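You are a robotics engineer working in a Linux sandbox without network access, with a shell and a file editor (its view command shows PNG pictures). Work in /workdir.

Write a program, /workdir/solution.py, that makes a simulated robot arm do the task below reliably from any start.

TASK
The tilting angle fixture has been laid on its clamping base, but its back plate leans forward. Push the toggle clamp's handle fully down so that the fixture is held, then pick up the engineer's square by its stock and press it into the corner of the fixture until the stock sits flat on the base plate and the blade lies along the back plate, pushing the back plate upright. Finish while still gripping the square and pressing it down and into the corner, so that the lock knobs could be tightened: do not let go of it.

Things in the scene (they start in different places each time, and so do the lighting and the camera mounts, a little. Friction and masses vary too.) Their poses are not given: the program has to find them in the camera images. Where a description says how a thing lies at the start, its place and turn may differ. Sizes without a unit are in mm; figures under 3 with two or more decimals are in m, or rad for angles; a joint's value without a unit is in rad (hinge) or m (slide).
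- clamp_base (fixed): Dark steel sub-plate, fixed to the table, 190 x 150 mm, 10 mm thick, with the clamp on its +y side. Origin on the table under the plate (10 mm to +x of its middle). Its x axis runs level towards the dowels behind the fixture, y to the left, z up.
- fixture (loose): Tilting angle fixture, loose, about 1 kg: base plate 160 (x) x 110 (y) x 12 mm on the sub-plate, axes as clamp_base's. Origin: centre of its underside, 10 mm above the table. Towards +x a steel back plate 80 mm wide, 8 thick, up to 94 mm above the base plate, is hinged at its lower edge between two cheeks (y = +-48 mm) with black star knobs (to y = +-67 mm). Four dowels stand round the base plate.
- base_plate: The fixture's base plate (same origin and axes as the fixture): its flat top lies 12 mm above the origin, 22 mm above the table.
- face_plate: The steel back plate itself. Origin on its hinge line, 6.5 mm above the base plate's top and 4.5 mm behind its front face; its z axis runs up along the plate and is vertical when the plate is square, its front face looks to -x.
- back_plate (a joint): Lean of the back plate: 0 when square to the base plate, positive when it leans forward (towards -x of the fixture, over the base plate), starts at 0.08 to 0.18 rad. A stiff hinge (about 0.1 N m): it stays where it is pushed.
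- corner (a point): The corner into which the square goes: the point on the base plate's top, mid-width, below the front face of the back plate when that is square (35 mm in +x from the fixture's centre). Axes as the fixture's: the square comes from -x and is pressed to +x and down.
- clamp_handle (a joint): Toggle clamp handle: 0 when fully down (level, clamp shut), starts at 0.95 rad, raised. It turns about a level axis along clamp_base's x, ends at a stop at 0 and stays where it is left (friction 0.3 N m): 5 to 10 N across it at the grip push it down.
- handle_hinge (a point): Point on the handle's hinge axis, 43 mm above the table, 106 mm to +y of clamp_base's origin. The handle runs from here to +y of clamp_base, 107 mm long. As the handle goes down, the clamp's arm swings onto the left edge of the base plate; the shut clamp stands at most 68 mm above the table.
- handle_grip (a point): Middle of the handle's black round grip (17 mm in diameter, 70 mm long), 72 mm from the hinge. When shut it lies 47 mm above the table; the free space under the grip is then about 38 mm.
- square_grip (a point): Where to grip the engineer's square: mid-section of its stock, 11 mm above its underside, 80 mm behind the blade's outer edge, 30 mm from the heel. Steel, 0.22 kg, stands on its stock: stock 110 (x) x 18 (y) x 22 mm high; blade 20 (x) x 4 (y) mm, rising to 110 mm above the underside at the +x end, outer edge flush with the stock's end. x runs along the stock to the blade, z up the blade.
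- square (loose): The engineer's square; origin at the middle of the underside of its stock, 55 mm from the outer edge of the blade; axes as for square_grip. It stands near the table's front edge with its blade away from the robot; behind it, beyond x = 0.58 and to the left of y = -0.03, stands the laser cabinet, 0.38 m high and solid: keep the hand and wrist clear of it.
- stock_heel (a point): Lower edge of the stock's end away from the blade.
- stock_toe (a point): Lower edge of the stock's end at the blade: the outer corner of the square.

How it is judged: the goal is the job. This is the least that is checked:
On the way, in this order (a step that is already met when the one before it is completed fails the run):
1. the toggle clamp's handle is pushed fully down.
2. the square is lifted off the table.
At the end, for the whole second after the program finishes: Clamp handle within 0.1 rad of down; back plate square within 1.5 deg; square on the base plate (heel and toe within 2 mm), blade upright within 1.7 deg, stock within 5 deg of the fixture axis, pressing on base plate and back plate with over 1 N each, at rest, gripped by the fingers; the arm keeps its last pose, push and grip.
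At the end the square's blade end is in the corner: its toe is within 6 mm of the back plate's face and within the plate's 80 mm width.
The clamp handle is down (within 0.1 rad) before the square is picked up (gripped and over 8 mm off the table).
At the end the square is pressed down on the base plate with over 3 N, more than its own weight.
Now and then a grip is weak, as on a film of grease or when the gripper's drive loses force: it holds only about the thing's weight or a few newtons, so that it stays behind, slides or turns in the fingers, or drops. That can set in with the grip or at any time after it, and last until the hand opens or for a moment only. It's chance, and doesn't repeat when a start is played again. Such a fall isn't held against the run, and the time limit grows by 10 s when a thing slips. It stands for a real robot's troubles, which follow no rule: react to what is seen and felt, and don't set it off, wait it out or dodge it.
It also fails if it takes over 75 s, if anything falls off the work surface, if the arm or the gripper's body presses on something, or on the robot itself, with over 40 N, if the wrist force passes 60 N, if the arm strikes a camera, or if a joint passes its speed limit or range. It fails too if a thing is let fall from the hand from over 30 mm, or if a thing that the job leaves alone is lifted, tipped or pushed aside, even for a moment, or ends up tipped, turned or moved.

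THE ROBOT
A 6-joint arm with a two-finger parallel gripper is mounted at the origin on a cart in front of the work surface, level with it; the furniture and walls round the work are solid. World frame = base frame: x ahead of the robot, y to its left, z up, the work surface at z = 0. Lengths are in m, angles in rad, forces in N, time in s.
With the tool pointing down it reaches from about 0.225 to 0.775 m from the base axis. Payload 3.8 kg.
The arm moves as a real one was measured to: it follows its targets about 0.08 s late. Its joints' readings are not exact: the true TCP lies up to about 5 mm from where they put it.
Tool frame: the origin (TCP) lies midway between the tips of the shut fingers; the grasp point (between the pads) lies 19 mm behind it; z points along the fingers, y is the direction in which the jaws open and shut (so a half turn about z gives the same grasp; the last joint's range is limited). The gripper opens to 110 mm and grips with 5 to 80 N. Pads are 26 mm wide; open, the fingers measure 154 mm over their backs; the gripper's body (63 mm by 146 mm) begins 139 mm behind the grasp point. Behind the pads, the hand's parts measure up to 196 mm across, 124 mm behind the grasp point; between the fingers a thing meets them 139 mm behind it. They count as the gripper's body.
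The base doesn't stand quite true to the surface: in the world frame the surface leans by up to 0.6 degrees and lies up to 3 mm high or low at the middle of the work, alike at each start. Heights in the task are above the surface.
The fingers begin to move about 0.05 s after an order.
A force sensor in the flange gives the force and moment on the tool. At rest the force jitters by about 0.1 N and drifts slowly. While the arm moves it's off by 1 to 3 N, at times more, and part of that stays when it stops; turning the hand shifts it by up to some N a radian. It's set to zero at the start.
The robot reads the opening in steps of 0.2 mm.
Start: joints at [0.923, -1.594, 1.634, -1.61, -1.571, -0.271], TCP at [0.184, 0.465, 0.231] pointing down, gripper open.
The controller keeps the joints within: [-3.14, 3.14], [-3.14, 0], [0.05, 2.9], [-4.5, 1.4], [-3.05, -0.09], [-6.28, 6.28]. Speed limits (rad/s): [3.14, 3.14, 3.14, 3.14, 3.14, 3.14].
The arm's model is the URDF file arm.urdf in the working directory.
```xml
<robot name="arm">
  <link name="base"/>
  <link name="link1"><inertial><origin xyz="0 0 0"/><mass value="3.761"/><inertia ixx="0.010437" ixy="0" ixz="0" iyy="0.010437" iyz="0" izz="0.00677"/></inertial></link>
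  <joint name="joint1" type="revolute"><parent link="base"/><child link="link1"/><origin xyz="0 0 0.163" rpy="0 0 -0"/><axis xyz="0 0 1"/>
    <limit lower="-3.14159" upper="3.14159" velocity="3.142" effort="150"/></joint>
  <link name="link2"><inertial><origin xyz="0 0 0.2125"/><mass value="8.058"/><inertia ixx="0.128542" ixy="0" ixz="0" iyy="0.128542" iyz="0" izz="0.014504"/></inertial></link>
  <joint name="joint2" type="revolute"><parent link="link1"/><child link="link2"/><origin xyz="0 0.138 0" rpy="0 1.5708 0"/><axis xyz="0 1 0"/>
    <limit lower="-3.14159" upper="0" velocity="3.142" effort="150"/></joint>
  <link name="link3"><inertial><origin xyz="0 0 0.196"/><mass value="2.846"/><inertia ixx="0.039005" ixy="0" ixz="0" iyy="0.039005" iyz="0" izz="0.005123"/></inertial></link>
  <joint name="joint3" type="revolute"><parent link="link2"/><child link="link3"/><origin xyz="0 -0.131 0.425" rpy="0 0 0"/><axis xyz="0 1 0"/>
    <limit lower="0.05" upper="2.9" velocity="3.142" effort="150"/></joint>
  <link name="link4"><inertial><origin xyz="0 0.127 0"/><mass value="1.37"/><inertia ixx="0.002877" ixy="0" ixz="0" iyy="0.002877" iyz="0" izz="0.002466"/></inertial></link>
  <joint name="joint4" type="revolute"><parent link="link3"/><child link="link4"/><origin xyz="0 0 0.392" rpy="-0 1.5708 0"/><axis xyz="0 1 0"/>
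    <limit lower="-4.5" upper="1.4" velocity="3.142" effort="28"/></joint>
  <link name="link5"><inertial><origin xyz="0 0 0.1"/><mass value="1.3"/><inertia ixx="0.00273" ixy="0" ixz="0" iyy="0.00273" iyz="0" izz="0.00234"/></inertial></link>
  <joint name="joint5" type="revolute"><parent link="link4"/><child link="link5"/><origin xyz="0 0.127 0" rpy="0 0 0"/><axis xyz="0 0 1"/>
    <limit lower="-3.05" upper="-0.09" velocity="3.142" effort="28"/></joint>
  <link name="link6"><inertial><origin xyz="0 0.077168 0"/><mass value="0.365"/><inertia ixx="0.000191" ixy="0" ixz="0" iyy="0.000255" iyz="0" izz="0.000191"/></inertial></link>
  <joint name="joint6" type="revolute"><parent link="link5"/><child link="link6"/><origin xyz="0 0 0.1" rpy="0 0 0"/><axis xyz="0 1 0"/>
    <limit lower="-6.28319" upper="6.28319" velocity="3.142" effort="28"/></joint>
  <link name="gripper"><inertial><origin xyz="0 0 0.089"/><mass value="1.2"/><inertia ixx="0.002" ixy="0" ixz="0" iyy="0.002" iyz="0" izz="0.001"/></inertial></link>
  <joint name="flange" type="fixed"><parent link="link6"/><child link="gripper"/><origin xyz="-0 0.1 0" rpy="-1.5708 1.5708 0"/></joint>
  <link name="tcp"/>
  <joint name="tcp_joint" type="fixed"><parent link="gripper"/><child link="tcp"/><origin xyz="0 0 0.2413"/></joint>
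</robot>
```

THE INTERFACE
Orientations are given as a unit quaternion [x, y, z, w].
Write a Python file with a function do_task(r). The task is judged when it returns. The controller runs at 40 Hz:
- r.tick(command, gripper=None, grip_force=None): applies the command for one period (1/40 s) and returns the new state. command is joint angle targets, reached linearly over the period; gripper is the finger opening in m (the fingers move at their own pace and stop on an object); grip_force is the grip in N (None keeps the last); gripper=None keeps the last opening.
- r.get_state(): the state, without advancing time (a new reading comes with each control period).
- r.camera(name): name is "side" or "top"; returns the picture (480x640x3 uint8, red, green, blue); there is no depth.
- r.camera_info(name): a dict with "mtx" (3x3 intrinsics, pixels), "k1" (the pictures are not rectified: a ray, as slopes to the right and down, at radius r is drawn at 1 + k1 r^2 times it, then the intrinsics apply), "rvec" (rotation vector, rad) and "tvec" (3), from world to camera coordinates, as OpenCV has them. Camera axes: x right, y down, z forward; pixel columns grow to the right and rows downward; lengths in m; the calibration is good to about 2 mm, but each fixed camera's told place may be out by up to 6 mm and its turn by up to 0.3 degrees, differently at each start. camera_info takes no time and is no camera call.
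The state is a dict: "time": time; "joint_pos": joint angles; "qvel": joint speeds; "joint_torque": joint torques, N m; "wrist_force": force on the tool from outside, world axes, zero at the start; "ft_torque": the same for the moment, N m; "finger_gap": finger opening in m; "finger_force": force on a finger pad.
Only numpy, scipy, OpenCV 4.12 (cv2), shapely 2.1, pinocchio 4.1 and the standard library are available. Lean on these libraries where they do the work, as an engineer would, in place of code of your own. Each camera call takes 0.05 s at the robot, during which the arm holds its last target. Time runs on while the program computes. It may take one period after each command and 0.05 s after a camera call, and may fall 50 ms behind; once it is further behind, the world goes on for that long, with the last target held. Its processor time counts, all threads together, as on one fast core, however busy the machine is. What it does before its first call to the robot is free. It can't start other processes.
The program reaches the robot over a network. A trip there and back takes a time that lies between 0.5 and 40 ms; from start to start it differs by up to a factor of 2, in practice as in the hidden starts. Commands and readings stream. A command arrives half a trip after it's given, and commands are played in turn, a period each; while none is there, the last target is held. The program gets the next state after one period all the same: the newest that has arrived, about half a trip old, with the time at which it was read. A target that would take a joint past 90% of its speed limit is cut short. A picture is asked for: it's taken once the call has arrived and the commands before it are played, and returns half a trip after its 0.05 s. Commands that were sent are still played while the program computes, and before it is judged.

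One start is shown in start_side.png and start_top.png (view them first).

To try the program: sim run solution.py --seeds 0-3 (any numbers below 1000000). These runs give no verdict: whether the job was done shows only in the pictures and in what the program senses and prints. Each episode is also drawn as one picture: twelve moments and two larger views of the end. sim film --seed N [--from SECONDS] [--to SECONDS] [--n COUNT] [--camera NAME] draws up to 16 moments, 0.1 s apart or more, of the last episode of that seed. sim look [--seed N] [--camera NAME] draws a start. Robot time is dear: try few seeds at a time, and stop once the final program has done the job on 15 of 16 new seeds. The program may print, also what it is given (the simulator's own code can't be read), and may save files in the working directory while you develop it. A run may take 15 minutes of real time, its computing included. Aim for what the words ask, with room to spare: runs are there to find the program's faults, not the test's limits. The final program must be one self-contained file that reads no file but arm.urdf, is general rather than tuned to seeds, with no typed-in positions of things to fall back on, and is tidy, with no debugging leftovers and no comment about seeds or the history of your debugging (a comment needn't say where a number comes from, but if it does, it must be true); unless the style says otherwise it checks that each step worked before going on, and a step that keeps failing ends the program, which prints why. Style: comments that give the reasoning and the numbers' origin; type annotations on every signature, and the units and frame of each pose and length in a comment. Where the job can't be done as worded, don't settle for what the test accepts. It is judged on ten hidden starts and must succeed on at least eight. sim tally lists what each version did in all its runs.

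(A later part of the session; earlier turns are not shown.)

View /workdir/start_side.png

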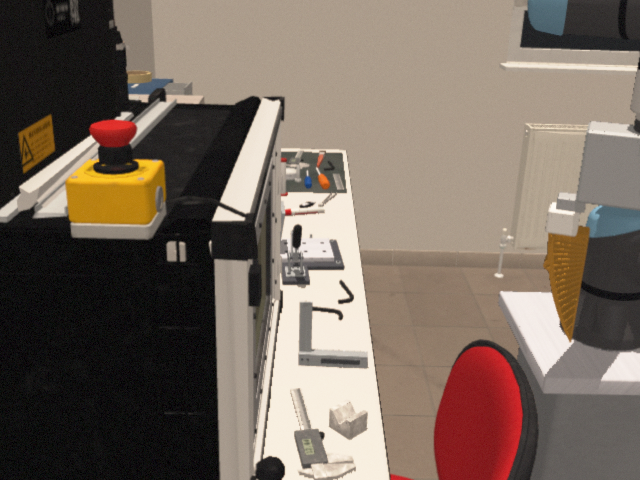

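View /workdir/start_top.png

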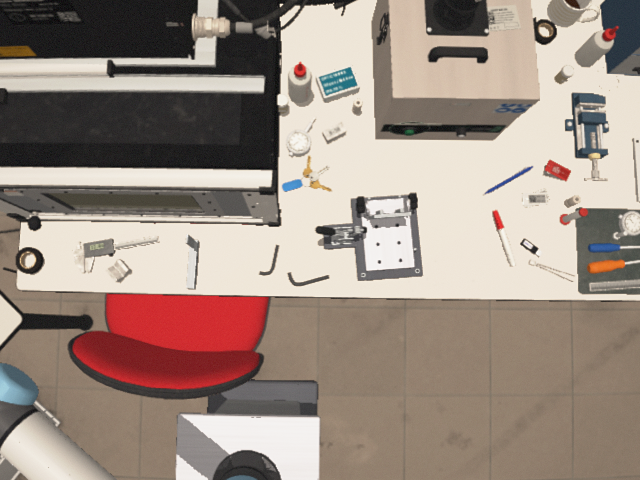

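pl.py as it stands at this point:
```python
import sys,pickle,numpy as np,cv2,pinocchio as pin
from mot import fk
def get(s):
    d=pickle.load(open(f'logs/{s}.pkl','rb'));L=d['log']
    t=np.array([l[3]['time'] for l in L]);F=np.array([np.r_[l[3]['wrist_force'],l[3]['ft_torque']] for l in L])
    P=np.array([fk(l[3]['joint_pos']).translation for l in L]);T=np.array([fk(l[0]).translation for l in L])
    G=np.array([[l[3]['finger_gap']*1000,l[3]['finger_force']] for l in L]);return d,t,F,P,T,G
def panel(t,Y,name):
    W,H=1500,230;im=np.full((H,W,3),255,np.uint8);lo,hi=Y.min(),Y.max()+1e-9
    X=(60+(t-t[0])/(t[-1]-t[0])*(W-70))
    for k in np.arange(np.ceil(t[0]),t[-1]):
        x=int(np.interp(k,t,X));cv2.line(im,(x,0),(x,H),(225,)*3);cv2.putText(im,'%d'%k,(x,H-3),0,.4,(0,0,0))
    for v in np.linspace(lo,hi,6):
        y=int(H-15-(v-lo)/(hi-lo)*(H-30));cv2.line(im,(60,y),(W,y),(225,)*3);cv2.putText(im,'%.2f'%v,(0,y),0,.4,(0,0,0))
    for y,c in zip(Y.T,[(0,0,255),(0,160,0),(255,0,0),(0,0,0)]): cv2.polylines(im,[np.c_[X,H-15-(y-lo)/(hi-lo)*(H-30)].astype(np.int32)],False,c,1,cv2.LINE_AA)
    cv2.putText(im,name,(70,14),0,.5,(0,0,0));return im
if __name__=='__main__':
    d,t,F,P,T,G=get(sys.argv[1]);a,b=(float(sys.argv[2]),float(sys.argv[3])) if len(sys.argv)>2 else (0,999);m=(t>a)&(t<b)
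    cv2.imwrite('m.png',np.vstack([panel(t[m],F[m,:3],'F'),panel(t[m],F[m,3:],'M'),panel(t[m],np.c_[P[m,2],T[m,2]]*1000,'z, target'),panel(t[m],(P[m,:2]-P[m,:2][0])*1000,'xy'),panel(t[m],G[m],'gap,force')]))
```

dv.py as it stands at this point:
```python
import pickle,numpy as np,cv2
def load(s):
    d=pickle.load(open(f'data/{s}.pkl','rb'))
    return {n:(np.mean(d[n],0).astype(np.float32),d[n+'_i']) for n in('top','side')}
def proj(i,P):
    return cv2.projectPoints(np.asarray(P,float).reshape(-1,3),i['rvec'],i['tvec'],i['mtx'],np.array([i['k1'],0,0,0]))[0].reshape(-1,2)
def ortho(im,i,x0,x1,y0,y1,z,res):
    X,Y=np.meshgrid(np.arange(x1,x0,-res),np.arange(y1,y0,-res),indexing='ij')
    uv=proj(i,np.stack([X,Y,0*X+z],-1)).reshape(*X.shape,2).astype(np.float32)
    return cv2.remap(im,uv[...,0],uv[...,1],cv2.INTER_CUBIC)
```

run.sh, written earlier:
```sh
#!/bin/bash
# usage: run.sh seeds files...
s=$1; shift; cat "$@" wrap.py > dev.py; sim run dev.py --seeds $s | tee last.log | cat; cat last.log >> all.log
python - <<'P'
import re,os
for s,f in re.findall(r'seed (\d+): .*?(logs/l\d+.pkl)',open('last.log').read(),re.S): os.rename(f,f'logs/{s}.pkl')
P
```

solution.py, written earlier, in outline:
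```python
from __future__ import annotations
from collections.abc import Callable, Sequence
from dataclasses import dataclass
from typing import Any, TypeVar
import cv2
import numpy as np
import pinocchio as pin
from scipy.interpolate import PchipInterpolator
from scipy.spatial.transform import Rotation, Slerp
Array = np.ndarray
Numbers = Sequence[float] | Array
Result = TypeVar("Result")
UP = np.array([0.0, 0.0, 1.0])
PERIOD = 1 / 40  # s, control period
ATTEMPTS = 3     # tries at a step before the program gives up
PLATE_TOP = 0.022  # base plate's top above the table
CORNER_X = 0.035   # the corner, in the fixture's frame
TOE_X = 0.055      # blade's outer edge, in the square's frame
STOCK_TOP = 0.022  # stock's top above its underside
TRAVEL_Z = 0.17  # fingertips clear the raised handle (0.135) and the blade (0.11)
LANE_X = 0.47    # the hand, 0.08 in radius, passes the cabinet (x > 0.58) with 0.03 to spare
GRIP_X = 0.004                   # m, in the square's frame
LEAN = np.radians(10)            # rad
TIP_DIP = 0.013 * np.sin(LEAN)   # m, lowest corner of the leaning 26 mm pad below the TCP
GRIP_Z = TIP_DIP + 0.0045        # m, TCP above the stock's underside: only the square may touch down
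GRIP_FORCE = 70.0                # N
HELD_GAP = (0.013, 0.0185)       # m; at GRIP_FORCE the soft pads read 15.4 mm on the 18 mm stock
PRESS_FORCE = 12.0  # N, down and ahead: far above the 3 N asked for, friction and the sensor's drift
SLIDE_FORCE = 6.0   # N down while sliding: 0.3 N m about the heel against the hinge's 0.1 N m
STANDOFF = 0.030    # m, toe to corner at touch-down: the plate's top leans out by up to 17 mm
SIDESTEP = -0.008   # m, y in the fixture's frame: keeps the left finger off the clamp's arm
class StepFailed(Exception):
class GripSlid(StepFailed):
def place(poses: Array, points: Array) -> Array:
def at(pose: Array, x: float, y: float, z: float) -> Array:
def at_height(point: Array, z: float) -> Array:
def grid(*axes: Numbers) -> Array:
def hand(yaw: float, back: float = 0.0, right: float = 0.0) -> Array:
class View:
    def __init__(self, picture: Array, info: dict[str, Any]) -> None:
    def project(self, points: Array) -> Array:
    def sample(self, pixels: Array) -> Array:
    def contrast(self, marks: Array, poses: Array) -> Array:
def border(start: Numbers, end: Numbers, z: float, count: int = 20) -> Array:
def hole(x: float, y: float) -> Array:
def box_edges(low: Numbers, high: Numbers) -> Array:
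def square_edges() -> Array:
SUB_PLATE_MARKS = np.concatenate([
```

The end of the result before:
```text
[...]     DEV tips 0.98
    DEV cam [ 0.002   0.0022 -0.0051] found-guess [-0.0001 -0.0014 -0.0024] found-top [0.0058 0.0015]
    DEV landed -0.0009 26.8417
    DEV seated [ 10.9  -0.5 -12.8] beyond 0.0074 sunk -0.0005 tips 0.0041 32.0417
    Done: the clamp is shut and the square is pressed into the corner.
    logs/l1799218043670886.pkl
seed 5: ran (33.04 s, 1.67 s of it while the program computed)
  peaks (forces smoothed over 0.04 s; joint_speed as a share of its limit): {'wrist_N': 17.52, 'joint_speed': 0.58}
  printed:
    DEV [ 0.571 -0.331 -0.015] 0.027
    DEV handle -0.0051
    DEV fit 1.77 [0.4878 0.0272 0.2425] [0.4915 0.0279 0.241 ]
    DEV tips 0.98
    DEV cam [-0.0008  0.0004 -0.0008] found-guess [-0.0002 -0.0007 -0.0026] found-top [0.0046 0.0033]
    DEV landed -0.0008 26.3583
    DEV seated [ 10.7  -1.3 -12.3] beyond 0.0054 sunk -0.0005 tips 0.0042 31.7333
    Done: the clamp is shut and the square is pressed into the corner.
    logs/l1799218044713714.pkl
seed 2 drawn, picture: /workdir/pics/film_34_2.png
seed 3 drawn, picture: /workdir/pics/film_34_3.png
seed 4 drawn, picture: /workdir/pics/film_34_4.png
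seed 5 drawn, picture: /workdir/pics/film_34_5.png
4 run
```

```bash
cd /workdir; cat > lat.py <<'E'
from pl import *
for s in sys.argv[1:]:
    d,t,F,P,T,G=get(s);L=d['log']
    i1=next(i for i,l in enumerate(L) if l[2]==70); i0=max(i for i in range(i1) if G[i,0]>43)
    k=next(i for i in range(i0,i1+20) if G[i,1]>0.05)
    print(s,'first pad contact at gap',G[k,0].round(1),'max pad',G[i0:i1,1].max().round(1), 'min held gap/force',G[i1+20:].min(0).round(1))
E
python lat.py 2 3 4 5; ./run.sh 6-13 solution.py | grep -v -e logs/ -e drawn -e printed; python lat.py 6 7 8 9 10 11 12 13
```

View /workdir/pics/film_34_3.png

```text
2 first pad contact at gap 21.7 max pad 0.0 min held gap/force [15.4 70. ]
3 first pad contact at gap 19.8 max pad 0.0 min held gap/force [15.3 70. ]
4 first pad contact at gap 17.4 max pad 0.0 min held gap/force [15.3 70. ]
5 first pad contact at gap 24.4 max pad 0.3 min held gap/force [15.3 70. ]
seed 6: ran (32.99 s, 1.73 s of it while the program computed)
  peaks (forces smoothed over 0.04 s; joint_speed as a share of its limit): {'wrist_N': 17.37, 'joint_speed': 0.6}
    DEV [ 0.567 -0.394 -0.043] 0.0274
    DEV handle -0.0052
    DEV fit 1.76 [ 0.4964  0.0341 -0.1024] [ 0.4974  0.0395 -0.1114]
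    DEV tips 0.95
    DEV cam [-0.0021  0.001  -0.0023] found-guess [-0.0001 -0.0004 -0.003 ] found-top [0.0031 0.0046]
    DEV landed -0.0009 27.0333
    DEV seated [ 10.8  -1.1 -12.4] beyond -0.0011 sunk -0.0004 tips 0.0039 31.6833
    Done: the clamp is shut and the square is pressed into the corner.
seed 7: ran (33.47 s, 1.71 s of it while the program computed)
  peaks (forces smoothed over 0.04 s; joint_speed as a share of its limit): {'wrist_N': 17.81, 'joint_speed': 0.55}
    DEV [ 0.595 -0.3    0.423] 0.0274
    DEV handle -0.0064
    DEV fit 1.76 [0.4902 0.0829 0.4666] [0.4909 0.0875 0.4522]
    DEV tips 0.98
    DEV cam [ 0.0004  0.0003 -0.0007] found-guess [-0.0001  0.0006 -0.0032] found-top [0.0003 0.0069]
    DEV landed -0.0008 26.7833
    DEV seated [ 10.4  -1.1 -12.1] beyond 0.0008 sunk -0.0003 tips 0.004 32.1583
    Done: the clamp is shut and the square is pressed into the corner.
seed 8: ran (32.57 s, 1.71 s of it while the program computed)
  peaks (forces smoothed over 0.04 s; joint_speed as a share of its limit): {'wrist_N': 18.07, 'joint_speed': 0.69}
    DEV [ 0.564 -0.306  0.243] 0.027
    DEV handle -0.006
    DEV fit 1.53 [ 0.4908 -0.0009 -0.3082] [ 0.4908 -0.0133 -0.2803]
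    DEV tips 0.97
    DEV cam [-0.0028 -0.0024  0.0055] found-guess [-0.0002  0.0005 -0.0024] found-top [0.0034 0.0055]
    DEV landed -0.0007 25.9417
    DEV seated [ 10.7  -0.8 -12.2] beyond 0.0022 sunk -0.0003 tips 0.0041 31.2667
    Done: the clamp is shut and the square is pressed into the corner.
seed 9: ran (56.24 s, 5.92 s of it while the program computed)
  peaks (forces smoothed over 0.04 s; joint_speed as a share of its limit): {'wrist_N': 25.02, 'joint_speed': 0.64}
    DEV [ 0.56  -0.34   0.211] 0.027
    DEV handle -0.0061
    DEV fit 1.5 [ 0.5282 -0.1008 -0.2523] [ 0.5294 -0.0773 -0.2376]
    DEV tips 0.97
    DEV cam [ 0.0044  0.0049 -0.011 ] found-guess [-0.     -0.0009 -0.002 ] found-top [-0.0032  0.0022]
    Squaring up failed: the hand met something on its way. DEV 19.6
    DEV fit 1.49 [ 0.5281 -0.1007 -0.2552] [ 0.5295 -0.0776 -0.2376]
    DEV tips 0.97
    DEV cam [ 0.0044  0.0049 -0.011 ] found-guess [-0.     -0.0011 -0.002 ] found-top [-0.003   0.0019]
    Squaring up failed: the hand met something on its way. DEV 31.4333
    DEV fit 1.49 [ 0.5281 -0.1007 -0.2542] [ 0.5295 -0.0776 -0.2369]
    DEV tips 0.97
    DEV cam [ 0.0044  0.0049 -0.011 ] found-guess [-0.     -0.0011 -0.002 ] found-top [-0.003   0.0019]
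    Squaring up failed: the hand met something on its way. DEV 43.1167
    DEV fit 1.49 [ 0.5281 -0.1006 -0.2549] [ 0.5295 -0.0775 -0.2373]
    DEV tips 0.97
    DEV cam [ 0.0044  0.0049 -0.011 ] found-guess [-0.     -0.0011 -0.002 ] found-top [-0.003   0.0019]
    Squaring up failed: the hand met something on its way. DEV 54.8583
    Stopped: the square could not be brought into the corner.
seed 10: ran (33.14 s, 1.75 s of it while the program computed)
  peaks (forces smoothed over 0.04 s; joint_speed as a share of its limit): {'wrist_N': 17.27, 'joint_speed': 0.61}
    DEV [ 0.597 -0.347  0.376] 0.0278
    DEV handle -0.0062
    DEV fit 1.28 [ 0.4924 -0.0448 -0.1569] [ 0.4953 -0.0341 -0.1877]
    DEV tips 0.97
    DEV cam [ 0.0008  0.0026 -0.0063] found-guess [-0.0002 -0.0035 -0.0034] found-top [0.0019 0.0001]
    DEV landed -0.0009 26.4583
    DEV seated [ 10.7  -1.1 -12. ] beyond 0.0003 sunk -0.0003 tips 0.0038 31.8333
    Done: the clamp is shut and the square is pressed into the corner.
seed 11: ran (34.57 s, 1.74 s of it while the program computed)
  peaks (forces smoothed over 0.04 s; joint_speed as a share of its limit): {'wrist_N': 17.39, 'joint_speed': 0.75}
    DEV [ 0.535 -0.408  0.037] 0.027
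    DEV handle -0.006
    DEV fit 1.37 [ 0.4682  0.0317 -0.6957] [ 0.4865  0.0257 -0.6984]
    DEV tips 0.97
    DEV cam [ 0.0097 -0.0005  0.0015] found-guess [-0.0002 -0.0019 -0.0028] found-top [0.0088 0.0015]
    DEV landed -0.0007 27.1083
    DEV seated [ 10.6  -1.  -12.1] beyond 0.0091 sunk -0.0005 tips 0.0043 33.2583
    Done: the clamp is shut and the square is pressed into the corner.
seed 12: ran (33.46 s, 1.76 s of it while the program computed)
  peaks (forces smoothed over 0.04 s; joint_speed as a share of its limit): {'wrist_N': 17.67, 'joint_speed': 0.6}
    DEV [ 0.553 -0.367  0.136] 0.0272
    DEV handle -0.0058
    DEV fit 1.65 [0.4904 0.0078 0.2183] [0.4943 0.0074 0.2251]
    DEV tips 0.98
    DEV cam [0.0013 0.     0.    ] found-guess [-0.0002 -0.0005 -0.0028] found-top [0.0027 0.0041]
    DEV landed -0.0009 26.75
    DEV seated [ 10.7  -1.1 -12.1] beyond 0.0036 sunk -0.0004 tips 0.0039 32.15
    Done: the clamp is shut and the square is pressed into the corner.
seed 13: ran (32.34 s, 1.72 s of it while the program computed)
  peaks (forces smoothed over 0.04 s; joint_speed as a share of its limit): {'wrist_N': 17.52, 'joint_speed': 0.62}
    DEV [ 0.545 -0.394 -0.081] 0.027
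    DEV handle -0.0051
    DEV fit 1.56 [ 0.4752 -0.0829  0.1729] [ 0.4867 -0.0832  0.1775]
    DEV tips 0.98
    DEV cam [-0.0037 -0.0007  0.0016] found-guess [-0.0002  0.0021 -0.0024] found-top [0.0156 0.009 ]
    DEV landed -0.0008 26.1833
    DEV seated [ 10.5  -1.2 -12.3] beyond 0.0001 sunk -0.0004 tips 0.0041 31.0333
    Done: the clamp is shut and the square is pressed into the corner.
8 run
6 first pad contact at gap 21.7 max pad 0.0 min held gap/force [15.3 70. ]
7 first pad contact at gap 24.1 max pad 0.0 min held gap/force [15.4 70. ]
8 first pad contact at gap 17.4 max pad 0.0 min held gap/force [15.3 70. ]
Traceback (most recent call last):
  File "/workdir/lat.py", line 4, in <module>
    i1=next(i for i,l in enumerate(L) if l[2]==70); i0=max(i for i in range(i1) if G[i,0]>43)
StopIteration
```

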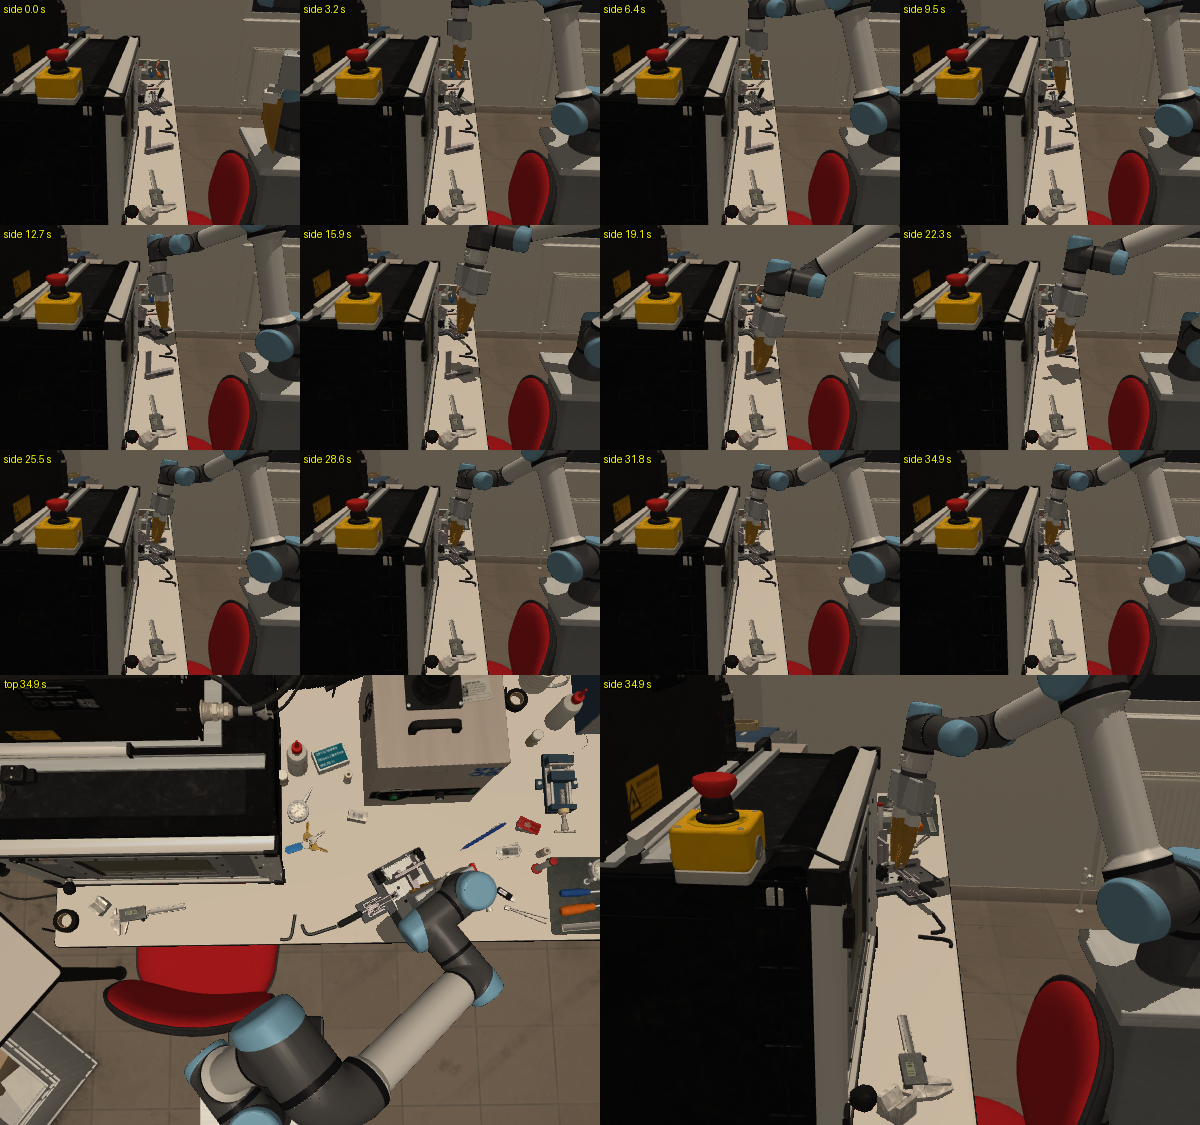

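```bash
cd /workdir; time (for s in $(seq 100 259); do p=$(sim look --seed $s --camera top | awk '{print $2}'); mv $p looks/top_$s.png; done) 2>&1 | grep real
cat > t3.py <<'E'
from dv import *; import solution as S, pickle
I=[load(s)['top'][1] for s in range(24)]
info=dict(I[0]); info['rvec']=np.mean([i['rvec'] for i in I],0); info['tvec']=np.mean([i['tvec'] for i in I],0)
ims=[];C=[]
for s in range(100,260):
    im=cv2.imread(f'looks/top_{s}.png')[...,::-1].copy(); v=S.View(im,info)
    try: c,f=S.find_fixture(v)
    except Exception as e: print(s,e); continue
    C.append(np.r_[c,f-c])
    e=S.at(c,0,.213,0)
    X,Y=np.meshgrid(np.arange(.08,-.08,-.0015),np.arange(.10,-.05,-.0015),indexing='ij')
    px=v.project(np.stack([X+e[0],Y+e[1],0*X+.022],-1)); o=cv2.remap(im,px,None,cv2.INTER_CUBIC)
    a=S.at(c,0,.15,0)-e; cv2.line(o,(67,53),(int(67-a[1]/.0015),int(53-a[0]/.0015)),(255,0,0),1); cv2.putText(o,str(s),(2,12),0,.4,(0,0,255)); ims.append(o)
C=np.array(C);np.save('C.npy',C);print(C.min(0).round(3),C.max(0).round(3))
cv2.imwrite('m.png',np.vstack([np.hstack(ims[i:i+16]) for i in range(0,len(ims)//16*16,16)])[...,::-1])
E
python t3.py
```

View /workdir/m.png

```text
[ 0.509 -0.417 -0.412 -0.006 -0.005 -0.01 ] [ 0.626 -0.246  0.683 -0.002  0.003  0.01 ]

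real	5m17.323s
user	0m4.738s
sys	0m1.393s
```

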